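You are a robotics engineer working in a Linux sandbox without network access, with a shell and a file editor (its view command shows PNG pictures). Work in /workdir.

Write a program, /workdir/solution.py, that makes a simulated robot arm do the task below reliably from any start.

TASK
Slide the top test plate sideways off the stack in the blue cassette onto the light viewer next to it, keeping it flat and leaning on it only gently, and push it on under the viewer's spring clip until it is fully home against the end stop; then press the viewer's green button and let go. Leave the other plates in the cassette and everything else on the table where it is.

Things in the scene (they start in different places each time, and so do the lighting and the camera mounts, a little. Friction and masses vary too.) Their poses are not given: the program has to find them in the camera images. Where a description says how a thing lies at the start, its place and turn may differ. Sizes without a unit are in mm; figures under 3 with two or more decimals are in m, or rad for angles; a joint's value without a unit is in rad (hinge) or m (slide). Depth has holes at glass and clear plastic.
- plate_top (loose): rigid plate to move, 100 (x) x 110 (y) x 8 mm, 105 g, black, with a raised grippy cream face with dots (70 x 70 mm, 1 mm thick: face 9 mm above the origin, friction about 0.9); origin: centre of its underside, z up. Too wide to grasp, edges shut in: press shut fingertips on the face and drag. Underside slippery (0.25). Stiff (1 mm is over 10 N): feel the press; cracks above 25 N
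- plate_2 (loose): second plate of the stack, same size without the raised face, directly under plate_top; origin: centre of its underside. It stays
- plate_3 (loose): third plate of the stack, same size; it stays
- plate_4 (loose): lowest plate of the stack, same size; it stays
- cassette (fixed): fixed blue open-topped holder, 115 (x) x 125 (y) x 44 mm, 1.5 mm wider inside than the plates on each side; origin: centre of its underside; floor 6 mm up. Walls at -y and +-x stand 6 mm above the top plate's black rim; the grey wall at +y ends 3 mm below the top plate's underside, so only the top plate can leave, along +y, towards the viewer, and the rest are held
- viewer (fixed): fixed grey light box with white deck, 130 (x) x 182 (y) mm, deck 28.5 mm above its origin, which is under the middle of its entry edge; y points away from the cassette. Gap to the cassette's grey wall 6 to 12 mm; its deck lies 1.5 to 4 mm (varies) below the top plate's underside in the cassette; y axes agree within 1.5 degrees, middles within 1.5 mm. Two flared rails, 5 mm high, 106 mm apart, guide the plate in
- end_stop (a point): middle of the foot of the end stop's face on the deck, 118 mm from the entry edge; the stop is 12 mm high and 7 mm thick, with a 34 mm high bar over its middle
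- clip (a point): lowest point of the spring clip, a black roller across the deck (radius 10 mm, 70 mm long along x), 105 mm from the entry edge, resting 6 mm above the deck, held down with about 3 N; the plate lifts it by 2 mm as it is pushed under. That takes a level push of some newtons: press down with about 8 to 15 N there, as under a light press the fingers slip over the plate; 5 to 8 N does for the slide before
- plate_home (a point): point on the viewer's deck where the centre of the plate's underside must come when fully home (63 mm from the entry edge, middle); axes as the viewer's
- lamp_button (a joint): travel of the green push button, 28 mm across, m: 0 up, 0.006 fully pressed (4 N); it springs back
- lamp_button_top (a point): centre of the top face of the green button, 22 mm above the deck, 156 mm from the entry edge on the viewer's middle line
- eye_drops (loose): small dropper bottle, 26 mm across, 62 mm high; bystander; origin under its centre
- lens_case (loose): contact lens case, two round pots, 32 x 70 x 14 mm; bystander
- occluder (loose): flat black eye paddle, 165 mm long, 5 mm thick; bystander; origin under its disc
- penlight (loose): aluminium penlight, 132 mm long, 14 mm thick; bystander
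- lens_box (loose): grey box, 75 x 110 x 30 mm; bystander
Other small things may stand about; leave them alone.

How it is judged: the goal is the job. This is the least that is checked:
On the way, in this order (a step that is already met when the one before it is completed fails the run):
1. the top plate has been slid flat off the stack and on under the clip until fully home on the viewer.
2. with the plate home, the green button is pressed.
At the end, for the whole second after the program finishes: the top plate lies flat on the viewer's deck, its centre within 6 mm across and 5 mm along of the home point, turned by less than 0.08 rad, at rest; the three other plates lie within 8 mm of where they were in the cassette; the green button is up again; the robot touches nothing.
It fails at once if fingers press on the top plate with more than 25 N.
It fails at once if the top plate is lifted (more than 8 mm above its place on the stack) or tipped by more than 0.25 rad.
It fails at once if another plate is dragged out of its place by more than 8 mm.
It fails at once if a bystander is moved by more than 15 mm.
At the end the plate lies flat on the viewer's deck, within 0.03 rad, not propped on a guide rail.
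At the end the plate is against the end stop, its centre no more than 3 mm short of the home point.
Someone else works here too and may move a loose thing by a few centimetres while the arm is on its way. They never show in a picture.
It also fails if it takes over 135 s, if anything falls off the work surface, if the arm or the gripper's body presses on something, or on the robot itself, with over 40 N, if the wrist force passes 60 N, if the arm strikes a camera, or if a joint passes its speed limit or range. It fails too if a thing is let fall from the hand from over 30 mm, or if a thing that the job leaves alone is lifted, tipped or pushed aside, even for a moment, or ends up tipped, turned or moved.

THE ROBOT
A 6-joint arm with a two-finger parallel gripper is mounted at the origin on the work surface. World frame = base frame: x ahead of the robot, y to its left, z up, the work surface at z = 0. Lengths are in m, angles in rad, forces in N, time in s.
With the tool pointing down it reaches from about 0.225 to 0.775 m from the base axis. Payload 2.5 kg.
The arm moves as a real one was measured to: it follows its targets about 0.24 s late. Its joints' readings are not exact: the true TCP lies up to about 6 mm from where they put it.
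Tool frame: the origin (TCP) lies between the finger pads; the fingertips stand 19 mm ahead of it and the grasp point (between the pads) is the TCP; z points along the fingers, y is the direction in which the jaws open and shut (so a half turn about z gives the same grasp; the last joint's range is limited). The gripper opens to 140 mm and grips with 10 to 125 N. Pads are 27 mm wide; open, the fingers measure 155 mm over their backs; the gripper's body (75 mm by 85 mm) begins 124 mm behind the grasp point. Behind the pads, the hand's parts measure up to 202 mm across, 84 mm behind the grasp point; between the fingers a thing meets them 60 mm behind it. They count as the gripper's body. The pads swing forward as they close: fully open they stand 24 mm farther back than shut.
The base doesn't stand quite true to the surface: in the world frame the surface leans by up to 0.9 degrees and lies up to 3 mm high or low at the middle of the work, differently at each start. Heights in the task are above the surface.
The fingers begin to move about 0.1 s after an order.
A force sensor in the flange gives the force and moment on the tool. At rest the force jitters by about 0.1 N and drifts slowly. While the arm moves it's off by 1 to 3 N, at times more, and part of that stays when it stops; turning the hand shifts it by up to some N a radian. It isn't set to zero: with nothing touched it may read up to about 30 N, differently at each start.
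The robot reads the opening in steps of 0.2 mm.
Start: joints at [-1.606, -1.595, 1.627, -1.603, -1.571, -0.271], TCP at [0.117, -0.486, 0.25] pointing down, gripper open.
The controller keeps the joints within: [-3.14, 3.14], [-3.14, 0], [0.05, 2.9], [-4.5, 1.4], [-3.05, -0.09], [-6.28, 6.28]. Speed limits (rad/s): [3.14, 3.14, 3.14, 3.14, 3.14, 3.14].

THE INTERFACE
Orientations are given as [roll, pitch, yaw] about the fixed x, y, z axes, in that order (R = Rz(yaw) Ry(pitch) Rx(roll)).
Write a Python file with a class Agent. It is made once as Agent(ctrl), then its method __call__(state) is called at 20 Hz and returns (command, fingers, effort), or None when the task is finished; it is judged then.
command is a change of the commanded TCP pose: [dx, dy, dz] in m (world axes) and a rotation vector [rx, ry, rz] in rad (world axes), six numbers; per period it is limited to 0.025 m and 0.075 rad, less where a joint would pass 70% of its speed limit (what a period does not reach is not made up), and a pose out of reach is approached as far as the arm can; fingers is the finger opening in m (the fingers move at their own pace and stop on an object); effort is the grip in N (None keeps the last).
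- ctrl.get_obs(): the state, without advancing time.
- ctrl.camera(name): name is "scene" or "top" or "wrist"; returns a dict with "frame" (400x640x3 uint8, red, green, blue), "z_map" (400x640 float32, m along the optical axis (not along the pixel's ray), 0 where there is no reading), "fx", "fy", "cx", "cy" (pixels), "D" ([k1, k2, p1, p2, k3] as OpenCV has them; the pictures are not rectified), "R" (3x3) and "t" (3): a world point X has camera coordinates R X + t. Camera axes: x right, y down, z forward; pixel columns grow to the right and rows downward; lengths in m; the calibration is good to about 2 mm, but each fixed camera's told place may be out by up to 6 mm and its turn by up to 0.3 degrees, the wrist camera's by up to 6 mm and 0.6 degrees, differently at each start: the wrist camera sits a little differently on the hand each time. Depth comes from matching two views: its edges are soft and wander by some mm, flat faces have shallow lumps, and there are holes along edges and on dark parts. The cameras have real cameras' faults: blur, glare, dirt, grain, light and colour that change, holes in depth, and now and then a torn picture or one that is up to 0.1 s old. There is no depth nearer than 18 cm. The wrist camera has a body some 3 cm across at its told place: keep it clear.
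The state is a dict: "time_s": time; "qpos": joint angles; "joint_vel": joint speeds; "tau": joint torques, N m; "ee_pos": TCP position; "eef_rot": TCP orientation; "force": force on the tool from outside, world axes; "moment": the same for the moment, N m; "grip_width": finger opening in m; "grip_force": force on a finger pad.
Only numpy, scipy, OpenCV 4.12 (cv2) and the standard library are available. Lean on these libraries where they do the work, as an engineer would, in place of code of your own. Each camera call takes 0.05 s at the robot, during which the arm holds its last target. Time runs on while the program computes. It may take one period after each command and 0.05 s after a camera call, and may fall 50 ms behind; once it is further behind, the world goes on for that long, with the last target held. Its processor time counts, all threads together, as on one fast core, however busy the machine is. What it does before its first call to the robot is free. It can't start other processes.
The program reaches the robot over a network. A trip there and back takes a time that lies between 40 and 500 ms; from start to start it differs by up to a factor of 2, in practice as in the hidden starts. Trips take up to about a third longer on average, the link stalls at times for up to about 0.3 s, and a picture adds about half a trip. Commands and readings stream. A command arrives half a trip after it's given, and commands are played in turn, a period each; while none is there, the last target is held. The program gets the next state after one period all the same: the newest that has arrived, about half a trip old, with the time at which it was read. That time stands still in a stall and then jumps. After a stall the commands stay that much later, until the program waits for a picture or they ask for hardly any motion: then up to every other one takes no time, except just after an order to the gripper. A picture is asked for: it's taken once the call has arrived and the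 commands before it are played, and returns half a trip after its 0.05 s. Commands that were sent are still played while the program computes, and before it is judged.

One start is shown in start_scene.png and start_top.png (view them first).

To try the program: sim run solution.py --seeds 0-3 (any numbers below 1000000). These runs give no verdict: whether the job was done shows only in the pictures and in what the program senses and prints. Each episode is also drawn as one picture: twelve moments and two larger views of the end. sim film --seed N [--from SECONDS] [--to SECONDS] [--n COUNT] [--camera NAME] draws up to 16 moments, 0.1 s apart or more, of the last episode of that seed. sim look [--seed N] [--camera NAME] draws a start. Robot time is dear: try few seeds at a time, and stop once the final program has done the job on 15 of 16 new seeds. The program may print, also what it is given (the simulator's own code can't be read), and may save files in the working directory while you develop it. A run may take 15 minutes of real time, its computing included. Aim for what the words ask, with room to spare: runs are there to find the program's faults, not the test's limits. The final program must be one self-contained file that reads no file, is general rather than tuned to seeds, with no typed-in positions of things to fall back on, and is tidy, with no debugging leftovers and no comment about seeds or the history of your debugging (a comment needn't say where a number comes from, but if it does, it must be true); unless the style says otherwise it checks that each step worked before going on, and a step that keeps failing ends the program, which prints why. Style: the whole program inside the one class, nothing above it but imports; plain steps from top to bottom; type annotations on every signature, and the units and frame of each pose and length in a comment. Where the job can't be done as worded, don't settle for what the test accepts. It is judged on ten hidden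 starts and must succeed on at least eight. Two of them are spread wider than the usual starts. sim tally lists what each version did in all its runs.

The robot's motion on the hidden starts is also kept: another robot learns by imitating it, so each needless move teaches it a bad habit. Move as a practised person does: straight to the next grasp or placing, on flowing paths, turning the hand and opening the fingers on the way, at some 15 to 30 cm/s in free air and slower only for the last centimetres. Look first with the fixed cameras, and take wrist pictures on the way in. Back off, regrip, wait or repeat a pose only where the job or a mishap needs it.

View /workdir/start_scene.png

View /workdir/start_top.png

```bash
cd /workdir; ls -la; sim --help; sim run --help; sim look --help; sim film --help; python3 -c "import cv2, scipy; print(cv2.__version__, scipy.__version__)"; nproc
```

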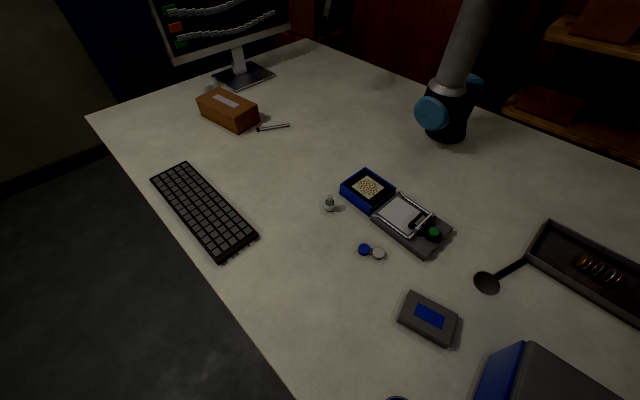

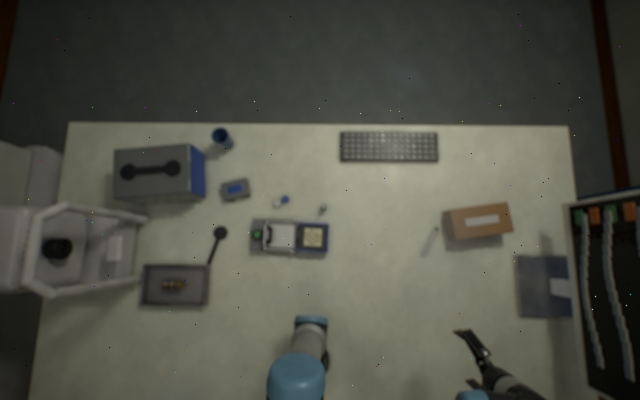

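```text
total 492
drwxr-xr-x  3 agent agent   4096 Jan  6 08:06 .
drwxr-xr-x 23 root  root    4096 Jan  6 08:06 ..
drwxr-xr-x  2 agent agent   4096 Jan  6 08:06 pics
-rw-r--r--  1 agent agent 261979 Jan  1  1970 start_scene.png
-rw-r--r--  1 agent agent 225619 Jan  1  1970 start_top.png
usage: sim [-h] {run,look,film,tally} ...

positional arguments:
  {run,look,film,tally}

options:
  -h, --help            show this help message and exit
usage: sim run [-h] [--seeds SEEDS] [--film] program

positional arguments:
  program

options:
  -h, --help     show this help message and exit
  --seeds SEEDS
  --film
usage: sim look [-h] [--seed SEED] [--camera CAMERA]

options:
  -h, --help       show this help message and exit
  --seed SEED
  --camera CAMERA
usage: sim film [-h] [--seed SEED] [--from START] [--to STOP] [--n N]
                [--camera CAMERA]

options:
  -h, --help       show this help message and exit
  --seed SEED
  --from START
  --to STOP
  --n N
  --camera CAMERA
4.12.0 1.16.1
4
```

```bash
cd /workdir; mkdir -p dev; cat > dev/cap.py <<'E'
import numpy as np, pickle, time
class Agent:
    def __init__(self, ctrl):
        self.c=ctrl
    def __call__(self, s):
        d={n:self.c.camera(n) for n in ("scene","top","wrist")}
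        d['s']=s
        import os
        k=len([f for f in os.listdir('/workdir/dev') if f.startswith('cap_')])
        pickle.dump(d,open(f'/workdir/dev/cap_{k}.pkl','wb'))
        print(s); print(self.c.get_obs()['time_s'])
        for n in ("scene","top","wrist"): print(n,{k:v for k,v in d[n].items() if k not in('frame','z_map')})
        return None
E
time sim run dev/cap.py --seeds 0-5; ls dev pics; sim tally
```

```text
seed 0: ran (3.16 s)
  peaks (forces smoothed over 0.04 s; joint_speed as a share of its limit): {'wrist_N': 0.03, 'joint_speed': 0.0}
  printed:
    {'time_s': 0.0, 'qpos': array([-1.606296, -1.5945  ,  1.6272  , -1.6035  , -1.5708  , -0.271308]), 'joint_vel': array([ 5.61335428e-04, -1.50323862e-04, -1.74330578e-03, -1.28602153e-04,
           -1.38270597e-03,  4.37786668e-05]), 'tau': array([-1.12321094e-01, -2.24064332e+01, -2.37133028e+01, -2.64284938e+00,
            8.00045518e-03,  1.56182328e-03]), 'ee_pos': array([ 0.11681712, -0.48617092,  0.25019886]), 'eef_rot': array([ 3.14158813e+00, -2.55445470e-06, -1.33498800e+00]), 'force': array([ 2.94527907,  4.81158119, -8.00522422]), 'moment': array([ 0.16630726, -0.02260271,  0.04816807]), 'grip_force': 0.0, 'grip_width': 0.140008}
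    1.675
    scene {'fx': 274.59259259259255, 'fy': 274.59259259259255, 'cx': 319.5, 'cy': 199.5, 'D': array([-0.0091,  0.0116,  0.    ,  0.    ,  0.    ]), 'R': array([[-0.69718545,  0.71675265,  0.01407396],
           [ 0.56635934,  0.56272145, -0.60214755],
           [-0.43951057, -0.4118376 , -0.79826077]]), 't': array([ 0.44881976, -0.29418528,  1.08970985])}
    top {'fx': 291.3, 'fy': 291.3, 'cx': 319.65555555555557, 'cy': 205.48888888888888, 'D': array([0., 0., 0., 0., 0.]), 'R': array([[-0.00731143, -0.9999521 , -0.00650757],
           [-0.98675316,  0.00826931, -0.16201794],
           [ 0.16206399,  0.00523678, -0.98676635]]), 't': array([-0.04359207,  0.62674393,  1.10218028])}
    wrist {'fx': 360.875, 'fy': 360.3916666666667, 'cx': 317.625, 'cy': 200.30833333333334, 'D': array([-0.05217,  0.05894,  0.00016,  0.00083, -0.01939]), 'R': array([[-9.72266705e-01, -2.33874852e-01, -8.51801234e-05],
           [-2.28080513e-01,  9.48097731e-01,  2.21562568e-01],
           [-5.17371537e-02,  2.15437336e-01, -9.75146154e-01]]), 't': array([-0.02135906,  0.45943364,  0.57074881])}
seed 1: ran (2.86 s)
  peaks (forces smoothed over 0.04 s; joint_speed as a share of its limit): {'wrist_N': 0.02, 'joint_speed': 0.0}
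  printed:
    {'time_s': 0.0, 'qpos': array([-1.606296, -1.5945  ,  1.6272  , -1.6035  , -1.5708  , -0.271296]), 'joint_vel': array([-1.86888470e-04,  2.95351995e-04, -8.67893844e-04,  9.35954626e-05,
            1.86370679e-03,  1.15323536e-03]), 'tau': array([ 3.15948676e-01, -2.28255918e+01, -2.36840689e+01, -2.62355859e+00,
            3.48052793e-02,  3.60556374e-03]), 'ee_pos': array([ 0.11681712, -0.48617092,  0.25019886]), 'eef_rot': array([ 3.14158813e+00, -2.55450898e-06, -1.33500000e+00]), 'force': array([ 0.48189892, -5.19252096, -2.08059232]), 'moment': array([ 0.01255452, -0.00134695,  0.01589804]), 'grip_force': 0.0, 'grip_width': 0.140008}
    1.4
    scene {'fx': 274.59259259259255, 'fy': 274.59259259259255, 'cx': 319.5, 'cy': 199.5, 'D': array([-0.0091,  0.0116,  0.    ,  0.    ,  0.    ]), 'R': array([[-0.65752068,  0.75333227,  0.01253198],
           [ 0.58605115,  0.5218268 , -0.61987163],
           [-0.47350883, -0.40023403, -0.78460315]]), 't': array([ 0.42209291, -0.31533756,  1.07096128])}
    top {'fx': 291.3, 'fy': 291.3, 'cx': 319.65555555555557, 'cy': 205.48888888888888, 'D': array([0., 0., 0., 0., 0.]), 'R': array([[-0.02026968, -0.9997927 , -0.00192094],
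           [-0.98729527,  0.0203191 , -0.15759182],
           [ 0.15759818, -0.0012978 , -0.98750247]]), 't': array([-0.02220492,  0.62167371,  1.12631641])}
    wrist {'fx': 360.875, 'fy': 360.3916666666667, 'cx': 317.625, 'cy': 200.30833333333334, 'D': array([-0.05217,  0.05894,  0.00016,  0.00083, -0.01939]), 'R': array([[-9.72266762e-01, -2.33874615e-01, -8.51880878e-05],
           [-2.28080292e-01,  9.48097823e-01,  2.21562402e-01],
           [-5.17370547e-02,  2.15437189e-01, -9.75146192e-01]]), 't': array([-0.02135705,  0.45943513,  0.57074427])}
seed 2: ran (3.38 s)
  peaks (forces smoothed over 0.04 s; joint_speed as a share of its limit): {'wrist_N': 0.02, 'joint_speed': 0.0}
  printed:
    {'time_s': 0.0, 'qpos': array([-1.606296, -1.5945  ,  1.6272  , -1.6035  , -1.5708  , -0.271296]), 'joint_vel': array([-7.83197671e-04, -8.04479668e-04,  4.22821394e-04,  9.88395619e-04,
            2.68661762e-05, -9.32390120e-04]), 'tau': array([-2.11954244e-01, -2.23214502e+01, -2.37190070e+01, -2.64710645e+00,
            2.99934319e-03, -2.77973667e-03]), 'ee_pos': array([ 0.11681712, -0.48617092,  0.25019886]), 'eef_rot': array([ 3.14158813e+00, -2.55450898e-06, -1.33500000e+00]), 'force': array([-0.22780346, -1.48084486, -7.0310069 ]), 'moment': array([ 0.02532294, -0.10819729,  0.02271103]), 'grip_force': 0.0, 'grip_width': 0.140008}
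    1.8667
    scene {'fx': 274.59259259259255, 'fy': 274.59259259259255, 'cx': 319.5, 'cy': 199.5, 'D': array([-0.0091,  0.0116,  0.    ,  0.    ,  0.    ]), 'R': array([[-0.6931491 ,  0.72073857, -0.00895763],
           [ 0.56978105,  0.54027404, -0.61923624],
           [-0.44146786, -0.43432693, -0.78515364]]), 't': array([ 0.4665123 , -0.30242861,  1.08624977])}
    top {'fx': 291.3, 'fy': 291.3, 'cx': 319.65555555555557, 'cy': 205.48888888888888, 'D': array([0., 0., 0., 0., 0.]), 'R': array([[ 0.0119483 , -0.9997824 ,  0.01709964],
           [-0.98569518, -0.01465159, -0.16789981],
           [ 0.16811381, -0.01484892, -0.98565575]]), 't': array([-0.05640194,  0.62608625,  1.12390875])}
    wrist {'fx': 360.875, 'fy': 360.3916666666667, 'cx': 317.625, 'cy': 200.30833333333334, 'D': array([-0.05217,  0.05894,  0.00016,  0.00083, -0.01939]), 'R': array([[-9.72266721e-01, -2.33874786e-01, -8.51013859e-05],
           [-2.28080440e-01,  9.48097784e-01,  2.21562417e-01],
           [-5.17371784e-02,  2.15437175e-01, -9.75146188e-01]]), 't': array([-0.02134988,  0.45944213,  0.57073808])}
seed 3: ran (3.48 s)
  peaks (forces smoothed over 0.04 s; joint_speed as a share of its limit): {'wrist_N': 0.03, 'joint_speed': 0.0}
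  printed:
    {'time_s': 0.0, 'qpos': array([-1.606296, -1.5945  ,  1.6272  , -1.6035  , -1.5708  , -0.271296]), 'joint_vel': array([-5.28009674e-04,  7.03469318e-04, -8.65864023e-05,  1.11671230e-03,
           -2.90047271e-04, -7.57311031e-04]), 'tau': array([-4.08450982e-01, -2.25647445e+01, -2.37030071e+01, -2.63169814e+00,
           -1.91320343e-02, -5.45538652e-04]), 'ee_pos': array([ 0.11681712, -0.48617092,  0.25019886]), 'eef_rot': array([ 3.14158813e+00, -2.55450898e-06, -1.33500000e+00]), 'force': array([2.4551828 , 0.3952194 , 1.02051642]), 'moment': array([-0.00743823, -0.03101917,  0.02327516]), 'grip_force': 0.0, 'grip_width': 0.140008}
    1.95
    scene {'fx': 274.59259259259255, 'fy': 274.59259259259255, 'cx': 319.5, 'cy': 199.5, 'D': array([-0.0091,  0.0116,  0.    ,  0.    ,  0.    ]), 'R': array([[-0.68259252,  0.73068851, -0.0127183 ],
           [ 0.58764985,  0.53845713, -0.6039301 ],
           [-0.43443653, -0.41971208, -0.7969358 ]]), 't': array([ 0.45940191, -0.31615758,  1.07602484])}
    top {'fx': 291.3, 'fy': 291.3, 'cx': 319.65555555555557, 'cy': 205.48888888888888, 'D': array([0., 0., 0., 0., 0.]), 'R': array([[ 0.02334956, -0.99966718, -0.01096944],
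           [-0.98825905, -0.02142311, -0.15127825],
           [ 0.1509929 ,  0.01437293, -0.98843035]]), 't': array([-0.03584468,  0.60506856,  1.13042036])}
    wrist {'fx': 360.875, 'fy': 360.3916666666667, 'cx': 317.625, 'cy': 200.30833333333334, 'D': array([-0.05217,  0.05894,  0.00016,  0.00083, -0.01939]), 'R': array([[-9.72266704e-01, -2.33874856e-01, -8.51910397e-05],
           [-2.28080530e-01,  9.48097771e-01,  2.21562382e-01],
           [-5.17371009e-02,  2.15437158e-01, -9.75146196e-01]]), 't': array([-0.02135603,  0.4594368 ,  0.5707469 ])}
seed 4: ran (3.72 s)
  peaks (forces smoothed over 0.04 s; joint_speed as a share of its limit): {'wrist_N': 0.02, 'joint_speed': 0.0}
  printed:
    {'time_s': 0.0, 'qpos': array([-1.606296, -1.5945  ,  1.6272  , -1.6035  , -1.5708  , -0.271296]), 'joint_vel': array([-5.36428977e-04,  5.44824363e-05, -7.40837782e-04, -1.35380382e-04,
           -9.32773436e-04,  5.84941687e-04]), 'tau': array([ 2.57548413e-01, -2.29044473e+01, -2.36833029e+01, -2.61949630e+00,
            2.03727521e-02, -2.08836847e-03]), 'ee_pos': array([ 0.11681712, -0.48617092,  0.25019886]), 'eef_rot': array([ 3.14158813e+00, -2.55450898e-06, -1.33500000e+00]), 'force': array([-6.56980152, -0.91798997, -1.775447  ]), 'moment': array([-0.04120517,  0.18322592,  0.06627554]), 'grip_force': 0.0, 'grip_width': 0.140008}
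    2.175
    scene {'fx': 274.59259259259255, 'fy': 274.59259259259255, 'cx': 319.5, 'cy': 199.5, 'D': array([-0.0091,  0.0116,  0.    ,  0.    ,  0.    ]), 'R': array([[-0.65902006,  0.7521249 , -0.00083827],
           [ 0.57659481,  0.50450241, -0.64266301],
           [-0.48293994, -0.42401115, -0.76614852]]), 't': array([ 0.40844075, -0.29534054,  1.11796364])}
    top {'fx': 291.3, 'fy': 291.3, 'cx': 319.65555555555557, 'cy': 205.48888888888888, 'D': array([0., 0., 0., 0., 0.]), 'R': array([[ 0.01298607, -0.99982747, -0.0132813 ],
           [-0.98620338, -0.0106147 , -0.16519753],
           [ 0.16502806,  0.01524333, -0.98617107]]), 't': array([-0.03299476,  0.62807495,  1.12594706])}
    wrist {'fx': 360.875, 'fy': 360.3916666666667, 'cx': 317.625, 'cy': 200.30833333333334, 'D': array([-0.05217,  0.05894,  0.00016,  0.00083, -0.01939]), 'R': array([[-9.72266749e-01, -2.33874669e-01, -8.52130580e-05],
           [-2.28080344e-01,  9.48097783e-01,  2.21562521e-01],
           [-5.17370709e-02,  2.15437308e-01, -9.75146164e-01]]), 't': array([-0.02135874,  0.45943303,  0.57074378])}
seed 5: ran (2.98 s)
  peaks (forces smoothed over 0.04 s; joint_speed as a share of its limit): {'wrist_N': 0.03, 'joint_speed': 0.0}
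  printed:
    {'time_s': 0.0, 'qpos': array([-1.606296, -1.5945  ,  1.6272  , -1.6035  , -1.5708  , -0.271308]), 'joint_vel': array([ 2.34081979e-04,  1.26658512e-03, -8.66610940e-06, -1.38935726e-03,
            5.98956244e-04,  1.58989070e-05]), 'tau': array([-1.82485387e-01, -2.22295468e+01, -2.37297512e+01, -2.64840758e+00,
            4.19567672e-03,  1.80426111e-03]), 'ee_pos': array([ 0.11681712, -0.48617092,  0.25019886]), 'eef_rot': array([ 3.14158813e+00, -2.55445470e-06, -1.33498800e+00]), 'force': array([ 0.74776907, -5.53084144, -1.20918734]), 'moment': array([-0.38091251, -0.01446685, -0.17612204]), 'grip_force': 0.0, 'grip_width': 0.140008}
    1.4917
    scene {'fx': 274.59259259259255, 'fy': 274.59259259259255, 'cx': 319.5, 'cy': 199.5, 'D': array([-0.0091,  0.0116,  0.    ,  0.    ,  0.    ]), 'R': array([[-0.71658701,  0.69710927,  0.02327503],
           [ 0.54502985,  0.5804577 , -0.60498869],
           [-0.4352534 , -0.42084145, -0.79589381]]), 't': array([ 0.48285064, -0.28028348,  1.0709595 ])}
    top {'fx': 291.3, 'fy': 291.3, 'cx': 319.65555555555557, 'cy': 205.48888888888888, 'D': array([0., 0., 0., 0., 0.]), 'R': array([[-0.01600976, -0.99986528,  0.00361953],
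           [-0.98746549,  0.01524252, -0.15709732],
           [ 0.15702099, -0.00608925, -0.98757649]]), 't': array([-0.03594933,  0.61609923,  1.11388544])}
    wrist {'fx': 360.875, 'fy': 360.3916666666667, 'cx': 317.625, 'cy': 200.30833333333334, 'D': array([-0.05217,  0.05894,  0.00016,  0.00083, -0.01939]), 'R': array([[-9.72266734e-01, -2.33874734e-01, -8.51759084e-05],
           [-2.28080406e-01,  9.48097795e-01,  2.21562406e-01],
           [-5.17370937e-02,  2.15437184e-01, -9.75146191e-01]]), 't': array([-0.02135084,  0.45944158,  0.57074126])}
6 run
dev:
cap.py
cap_0.pkl
cap_1.pkl
cap_2.pkl
cap_3.pkl
cap_4.pkl
cap_5.pkl

pics:
version 1, dev/cap.py: 6 runs, on seeds 0-5; peak wrist force 0 N, highest fall 0 mm, largest shift of a thing to be left alone 0 mm
The program as it stands hasn't run.

real	0m20.129s
user	0m0.037s
sys	0m0.004s
```

```bash
cd /workdir; cat > dev/v.py <<'E'
import pickle,cv2,numpy as np
def ortho(c,z,x0=0.2,x1=0.85,y0=-0.45,y1=0.45,res=0.0015):
    xs=np.arange(x1,x0,-res); ys=np.arange(y1,y0,-res)
    X,Y=np.meshgrid(xs,ys,indexing='ij')
    P=np.stack([X,Y,np.full_like(X,z)],-1).reshape(-1,3)
    K=np.array([[c['fx'],0,c['cx']],[0,c['fy'],c['cy']],[0,0,1]])
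    uv=cv2.projectPoints(P,cv2.Rodrigues(c['R'])[0],c['t'],K,c['D'])[0].reshape(X.shape+(2,)).astype('f4')
    return cv2.remap(c['frame'],uv[...,0],uv[...,1],cv2.INTER_CUBIC)
if __name__=='__main__':
  rows=[]
  for k in range(6):
    d=pickle.load(open(f'dev/cap_{k}.pkl','rb'))
    rows.append(np.hstack([ortho(d[n],0.04) for n in('scene','top')]))
  cv2.imwrite('dev/o.png',np.vstack([np.hstack(rows[i:i+2]) for i in (0,2,4)])[...,::-1])
  d=pickle.load(open(f'dev/cap_0.pkl','rb'))
  cv2.imwrite('dev/w.png',np.vstack([np.hstack([d[n]['frame'][...,::-1],cv2.applyColorMap(np.clip(d[n]['z_map']*(150 if n!='wrist' else 400),0,255).astype('u1'),cv2.COLORMAP_TURBO)]) for n in('scene','top','wrist')]))
E
python3 dev/v.py
```

View /workdir/dev/o.png

View /workdir/dev/w.png

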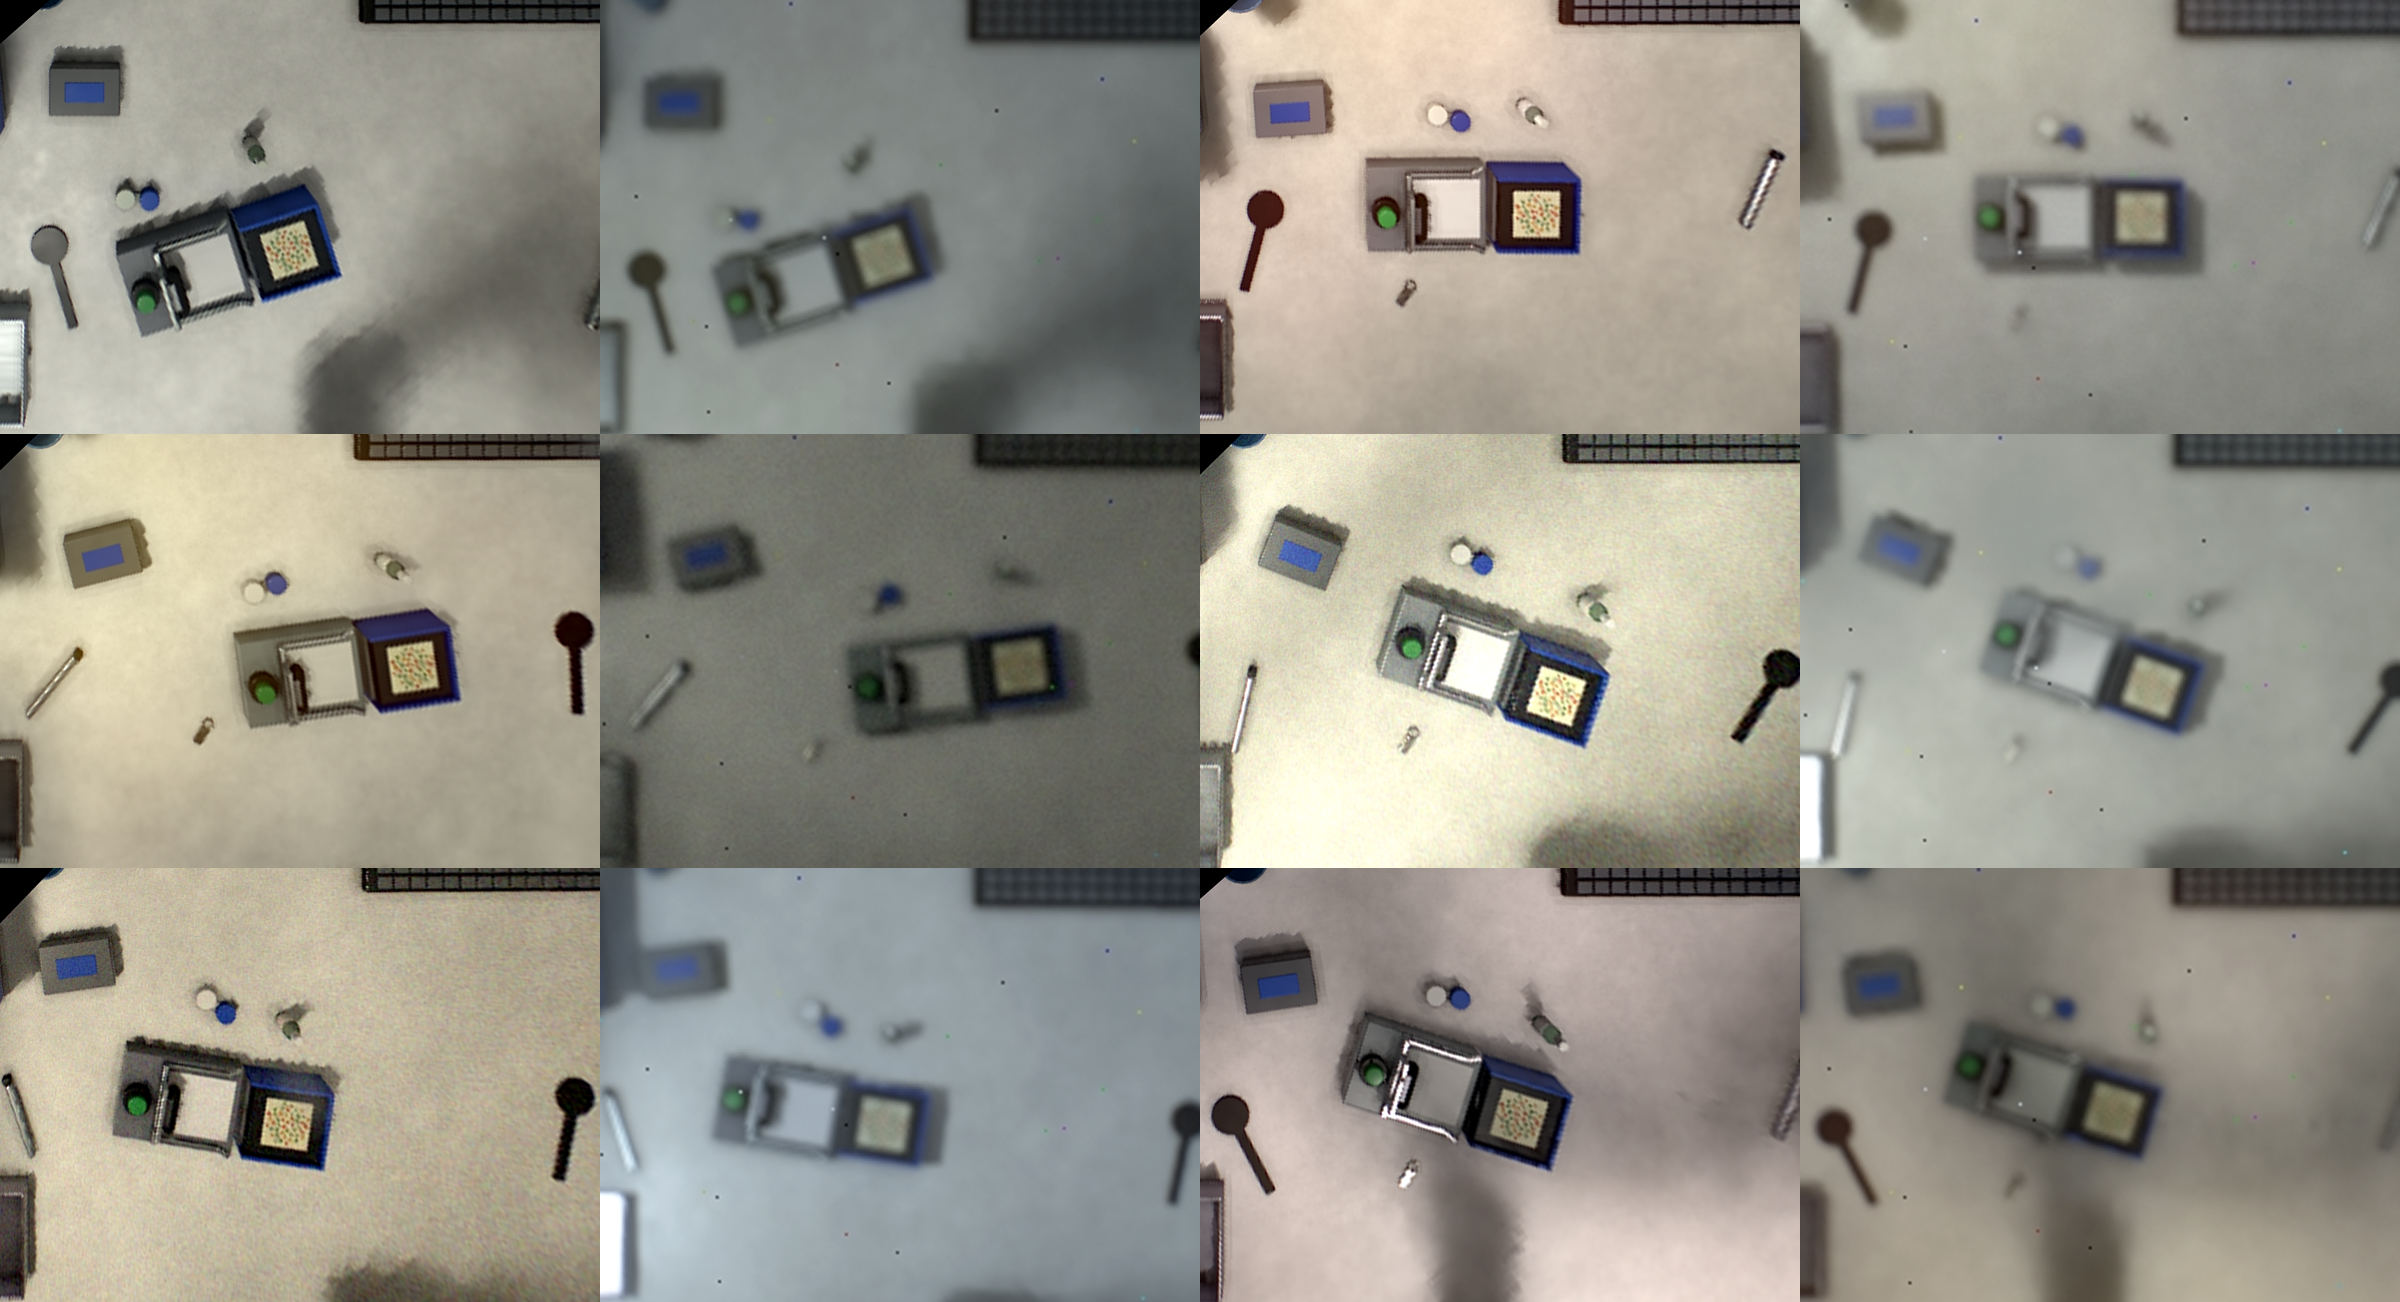

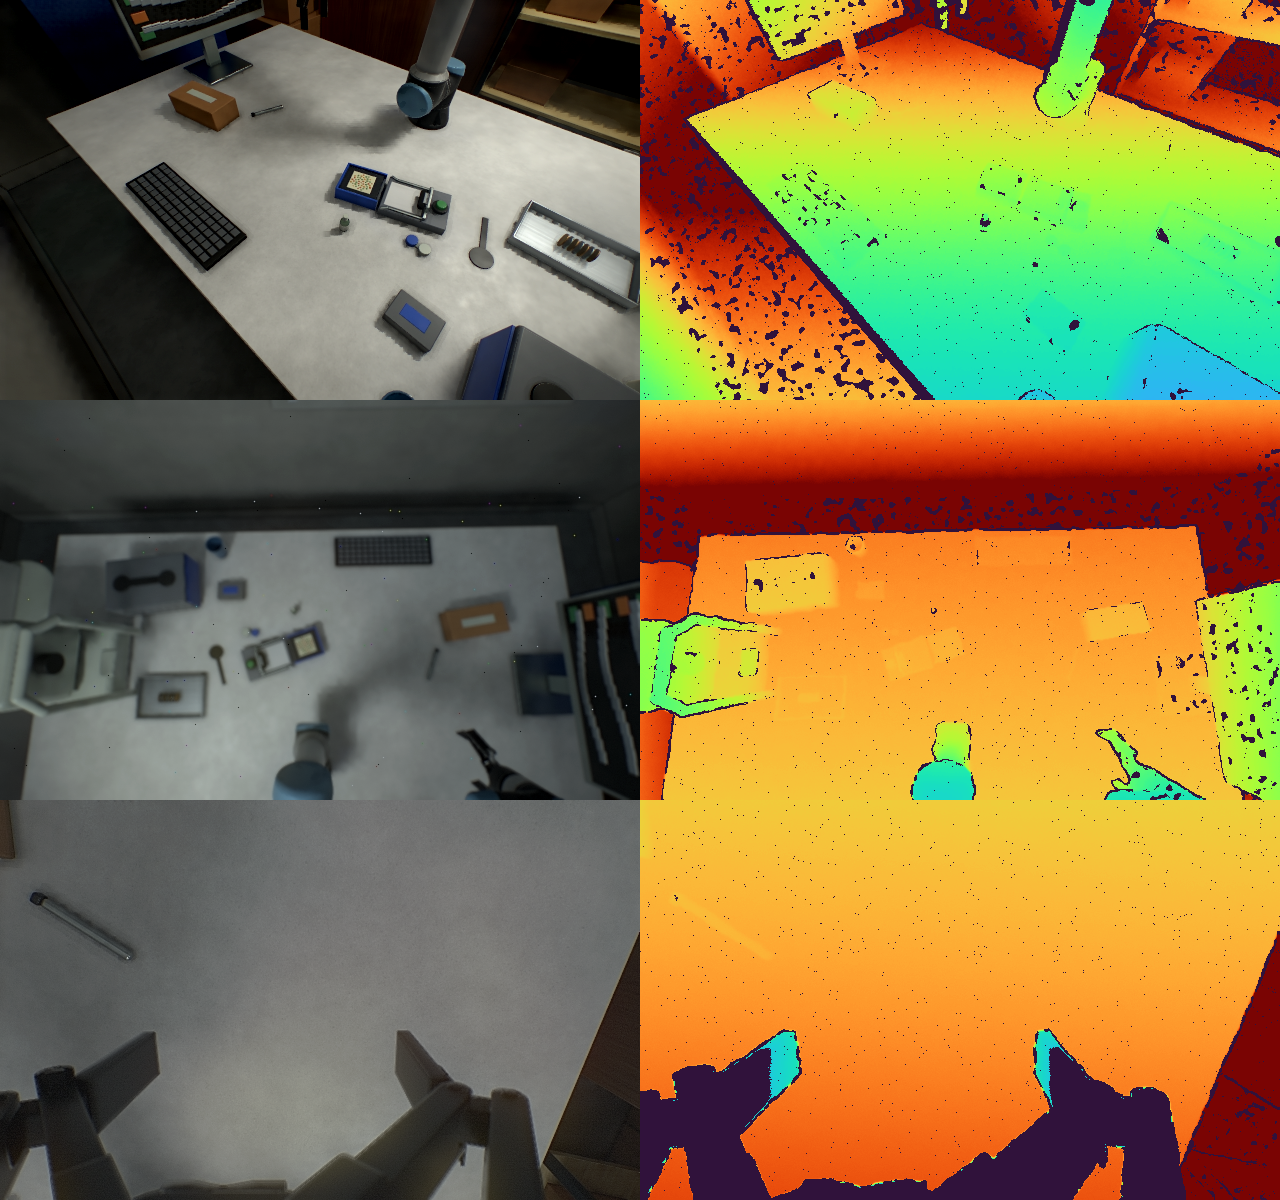

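```bash
cd /workdir; cat > dev/coarse.py <<'E'
import numpy as np, cv2
def project(c,P):
    X=P@c['R'].T+c['t']; x=X[...,0]/X[...,2]; y=X[...,1]/X[...,2]
    k1,k2,p1,p2,k3=c['D']; r=x*x+y*y; g=1+r*(k1+r*(k2+r*k3))
    return np.stack([c['fx']*(x*g+2*p1*x*y+p2*(r+2*x*x))+c['cx'],c['fy']*(y*g+p1*(r+2*y*y)+2*p2*x*y)+c['cy']],-1).astype('f4')
def coarse(c):
    res=0.003
    xs=np.arange(0.15,0.85,res); ys=np.arange(-0.6,0.6,res)
    X,Y=np.meshgrid(xs,ys,indexing='ij')
    def view(z):
        uv=project(c,np.stack([X,Y,np.full_like(X,z)],-1))
        return np.log(cv2.remap(c['frame'],uv,None,cv2.INTER_LINEAR,borderMode=cv2.BORDER_REPLICATE).astype('f4')+12)
    a=view(0.039); b=view(0.05)
    r=np.hypot(*np.mgrid[-18:19,-18:19])*res
    def k(r0,r1): m=((r>=r0)&(r<r1)).astype('f4'); return m/m.sum()
    g=b[...,1]-np.maximum(b[...,0],b[...,2])
    green=cv2.filter2D(g,-1,k(0,0.011)-k(0.02,0.04))
    lum=a[...,:2].mean(-1)
    face=cv2.filter2D(lum,-1,k(0,0.033)-k(0.042,0.054))
    def peaks(m,n):
        i=np.argwhere(m==cv2.dilate(m,np.ones((15,15))))
        v=m[i[:,0],i[:,1]]; o=np.argsort(-v)[:n]
        return [(np.array([xs[p[0]],ys[p[1]]]),s) for p,s in zip(i[o],v[o])]
    G=peaks(green,4);F=peaks(face,4)
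    best=max(((gs*fs,f,g) for g,gs in G for f,fs in F if abs(np.linalg.norm(g-f)-0.2275)<0.04),key=lambda t:t[0])
    return best,G,F
if __name__=='__main__':
    import pickle
    np.set_printoptions(precision=4,suppress=True)
    for k in range(6):
        d=pickle.load(open(f'dev/cap_{k}.pkl','rb'))
        for n in('scene','top'):
            c=d[n];b,G,F=coarse(c)
            v,u=np.mgrid[0:400:4,0:640:4]; z=c['z_map'][v,u]
            K=np.array([[c['fx'],0,c['cx']],[0,c['fy'],c['cy']],[0,0,1]])
            xy=cv2.undistortPoints(np.stack([u,v],-1).reshape(-1,1,2).astype('f4'),K,c['D']).reshape(-1,2)
            P=(np.c_[xy,np.ones(len(xy))]*z.reshape(-1,1)-c['t'])@c['R']
            P=P[(z.ravel()>0)&(np.hypot(P[:,0]-.5,P[:,1])<0.35)&(abs(P[:,2])<0.03)]
            A=np.c_[P[:,:2]-[.5,0],np.ones(len(P))];m=np.ones(len(P),bool)
            for th in(.01,.006,.004,.004):
                w=np.linalg.lstsq(A[m],P[m,2],rcond=None)[0];m=abs(A@w-P[:,2])<th
            print(k,n,b[1],b[2],round(np.linalg.norm(b[1]-b[2]),3),np.array([s for _,s in G[:2]]),np.array([s for _,s in F[:2]]),'plane',w*1000,round(1000*np.std((A@w-P[:,2])[m]),2))
E
python3 dev/coarse.py
cat dev/coarse.py | sed '/^if __name__/,$d' > dev/exp1.py; cat >> dev/exp1.py <<'E'
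import pickle, os
from scipy.spatial.transform import Rotation as Rot
class Agent:
    def __init__(self, ctrl):
        self.c=ctrl; self.g=None; self.log=[]; self.pics=[]
    def __call__(self,s):
        self.s=s
        if self.g is None:
            self.p=s['ee_pos'].copy(); self.R=Rot.from_euler('xyz',s['eef_rot']); self.g=self.run()
        r=next(self.g,None)
        self.log.append((s,self.p.copy()))
        if r is None:
            k=len([f for f in os.listdir('/workdir/dev') if f.startswith('e1_')])
            pickle.dump((self.log,self.pics),open(f'/workdir/dev/e1_{k}.pkl','wb'))
        return r
    def step(self,p,R=None):
        R=self.R if R is None else R
        c=np.r_[p-self.p,(R*self.R.inv()).as_rotvec()]; self.p=p.copy(); self.R=R
        return c,0.0,60
    def move(self,p,T,R=None):
        p0=self.p.copy();R0=self.R; w=np.zeros(3) if R is None else (R*R0.inv()).as_rotvec()
        n=int(T*20)
        for i in range(1,n+1):
            u=i/n;u=u*u*(3-2*u)
            yield self.step(p0+(p-p0)*u,Rot.from_rotvec(w*u)*R0)
    def wait(self,T):
        for i in range(int(T*20)): yield self.step(self.p)
    def pic(self):
        c=self.c.camera('wrist'); self.pics.append((c,self.c.get_obs(),self.p.copy())); return c
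    def run(self):
        c=self.c.camera('scene'); b,_,_=coarse(c); f,g=b[1:]
        u=(g-f)/np.linalg.norm(g-f); R=Rot.from_euler('xyz',[np.pi,0,np.arctan2(u[1],u[0])-np.pi/2]); u=np.r_[u,0]
        yield from self.move(np.r_[f,0.17],3,R); yield from self.wait(0.5); self.pic()
        yield from self.move(np.r_[f,0.11],1); yield from self.wait(0.5); self.pic()
        yield from self.move(np.r_[f,0.07],1); yield from self.wait(1); self.pic()
        F0=self.s['force'].copy()
        while self.s['force'][2]-F0[2]<2 and self.p[2]>0.045: yield self.step(self.p-[0,0,0.00005])
        yield from self.wait(1.5); print('contact',self.p,self.s['ee_pos'],self.s['force']-F0); self.pic()
        for dz in (0.0003,-0.0003,0.0006,-0.0003):
            yield self.step(self.p+[0,0,dz]); yield from self.wait(1.5); print(dz,self.p,self.s['ee_pos'],self.s['force']-F0)
        for i in range(int(0.145/0.0004)):
            F=self.s['force']-F0
            yield self.step(self.p+u*0.0004+[0,0,(F[2]-(8 if i<250 else 12))*0.05*0.00005])
        yield from self.wait(0.7); self.pic()
        yield from self.move(self.p+[0,0,0.05],1)
        yield from self.wait(0.7); self.pic()
E
sim run dev/exp1.py --seeds 0
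```

```text
0 scene [0.471 0.015] [0.411 0.231] 0.224 [0.4878 0.3277] [1.3859 0.7231] plane [-13.3511   0.7435  -1.4411] 1.66
0 top [0.468 0.027] [0.396 0.243] 0.228 [0.3288 0.2048] [0.7001 0.3801] plane [-14.9293   3.1559  -1.1183] 2.07
1 scene [ 0.528 -0.057] [0.528 0.171] 0.228 [0.7626 0.3727] [1.379  0.6223] plane [16.2838  2.4159 -1.71  ] 1.66
1 top [ 0.525 -0.063] [0.522 0.165] 0.228 [0.3818 0.1307] [0.7688 0.3979] plane [13.6248  0.4833 -2.4505] 1.91
2 scene [ 0.498 -0.171] [0.468 0.054] 0.227 [0.5898 0.3628] [1.3201 0.6909] plane [ 1.2156 14.2227 -4.6021] 1.7
2 top [ 0.501 -0.18 ] [0.468 0.045] 0.227 [0.4591 0.212 ] [0.9747 0.604 ] plane [ 5.4879 10.2374  5.0089] 2.02
3 scene [ 0.456 -0.087] [0.537 0.135] 0.236 [0.5521 0.2275] [1.2825 0.5701] plane [-5.6873 11.5961  8.0131] 1.72
3 top [ 0.471 -0.078] [0.549 0.138] 0.23 [0.307  0.1839] [0.7886 0.3793] plane [-1.6291  9.1193  4.9277] 1.95
4 scene [0.462 0.024] [0.507 0.246] 0.227 [0.8496 0.2125] [1.5009 0.8363] plane [-2.9492  9.0081  5.03  ] 1.7
4 top [0.465 0.024] [0.501 0.246] 0.225 [0.2812 0.1977] [0.7123 0.3642] plane [-1.5751 14.0764 -4.1107] 1.99
5 scene [ 0.468 -0.033] [0.552 0.195] 0.243 [0.5718 0.2172] [0.9917 0.7199] plane [-14.1101  -3.9263  10.1504] 1.73
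5 top [ 0.483 -0.018] [0.552 0.195] 0.224 [0.4772 0.2002] [0.8259 0.3825] plane [-9.5899 -0.3993 -6.8696] 2.0
seed 0: ran (48.84 s)
  peaks (forces smoothed over 0.04 s; joint_speed as a share of its limit): {'wrist_N': 17.6, 'joint_speed': 0.2}
  printed:
    contact [ 0.456   -0.087    0.06215] [ 0.45637825 -0.08718827  0.06276428] [-3.21599294  0.95861522 10.71304284]
    0.0003 [ 0.456   -0.087    0.06245] [ 0.45635974 -0.08717191  0.06283074] [-0.0813736   0.04922855  4.02777616]
    -0.0003 [ 0.456   -0.087    0.06215] [ 0.45637932 -0.08718883  0.06276962] [-3.08383237  1.29126231 10.14022275]
    0.0006 [ 0.456   -0.087    0.06275] [ 0.45616069 -0.08708276  0.0628903 ] [-0.10840231  0.0909256   0.1699982 ]
    -0.0003 [ 0.456   -0.087    0.06245] [ 0.45621601 -0.08710516  0.06281978] [-2.51671022  0.59334517  6.24474832]
seed 0 drawn, picture: /workdir/pics/film_7_0.png
1 run
```

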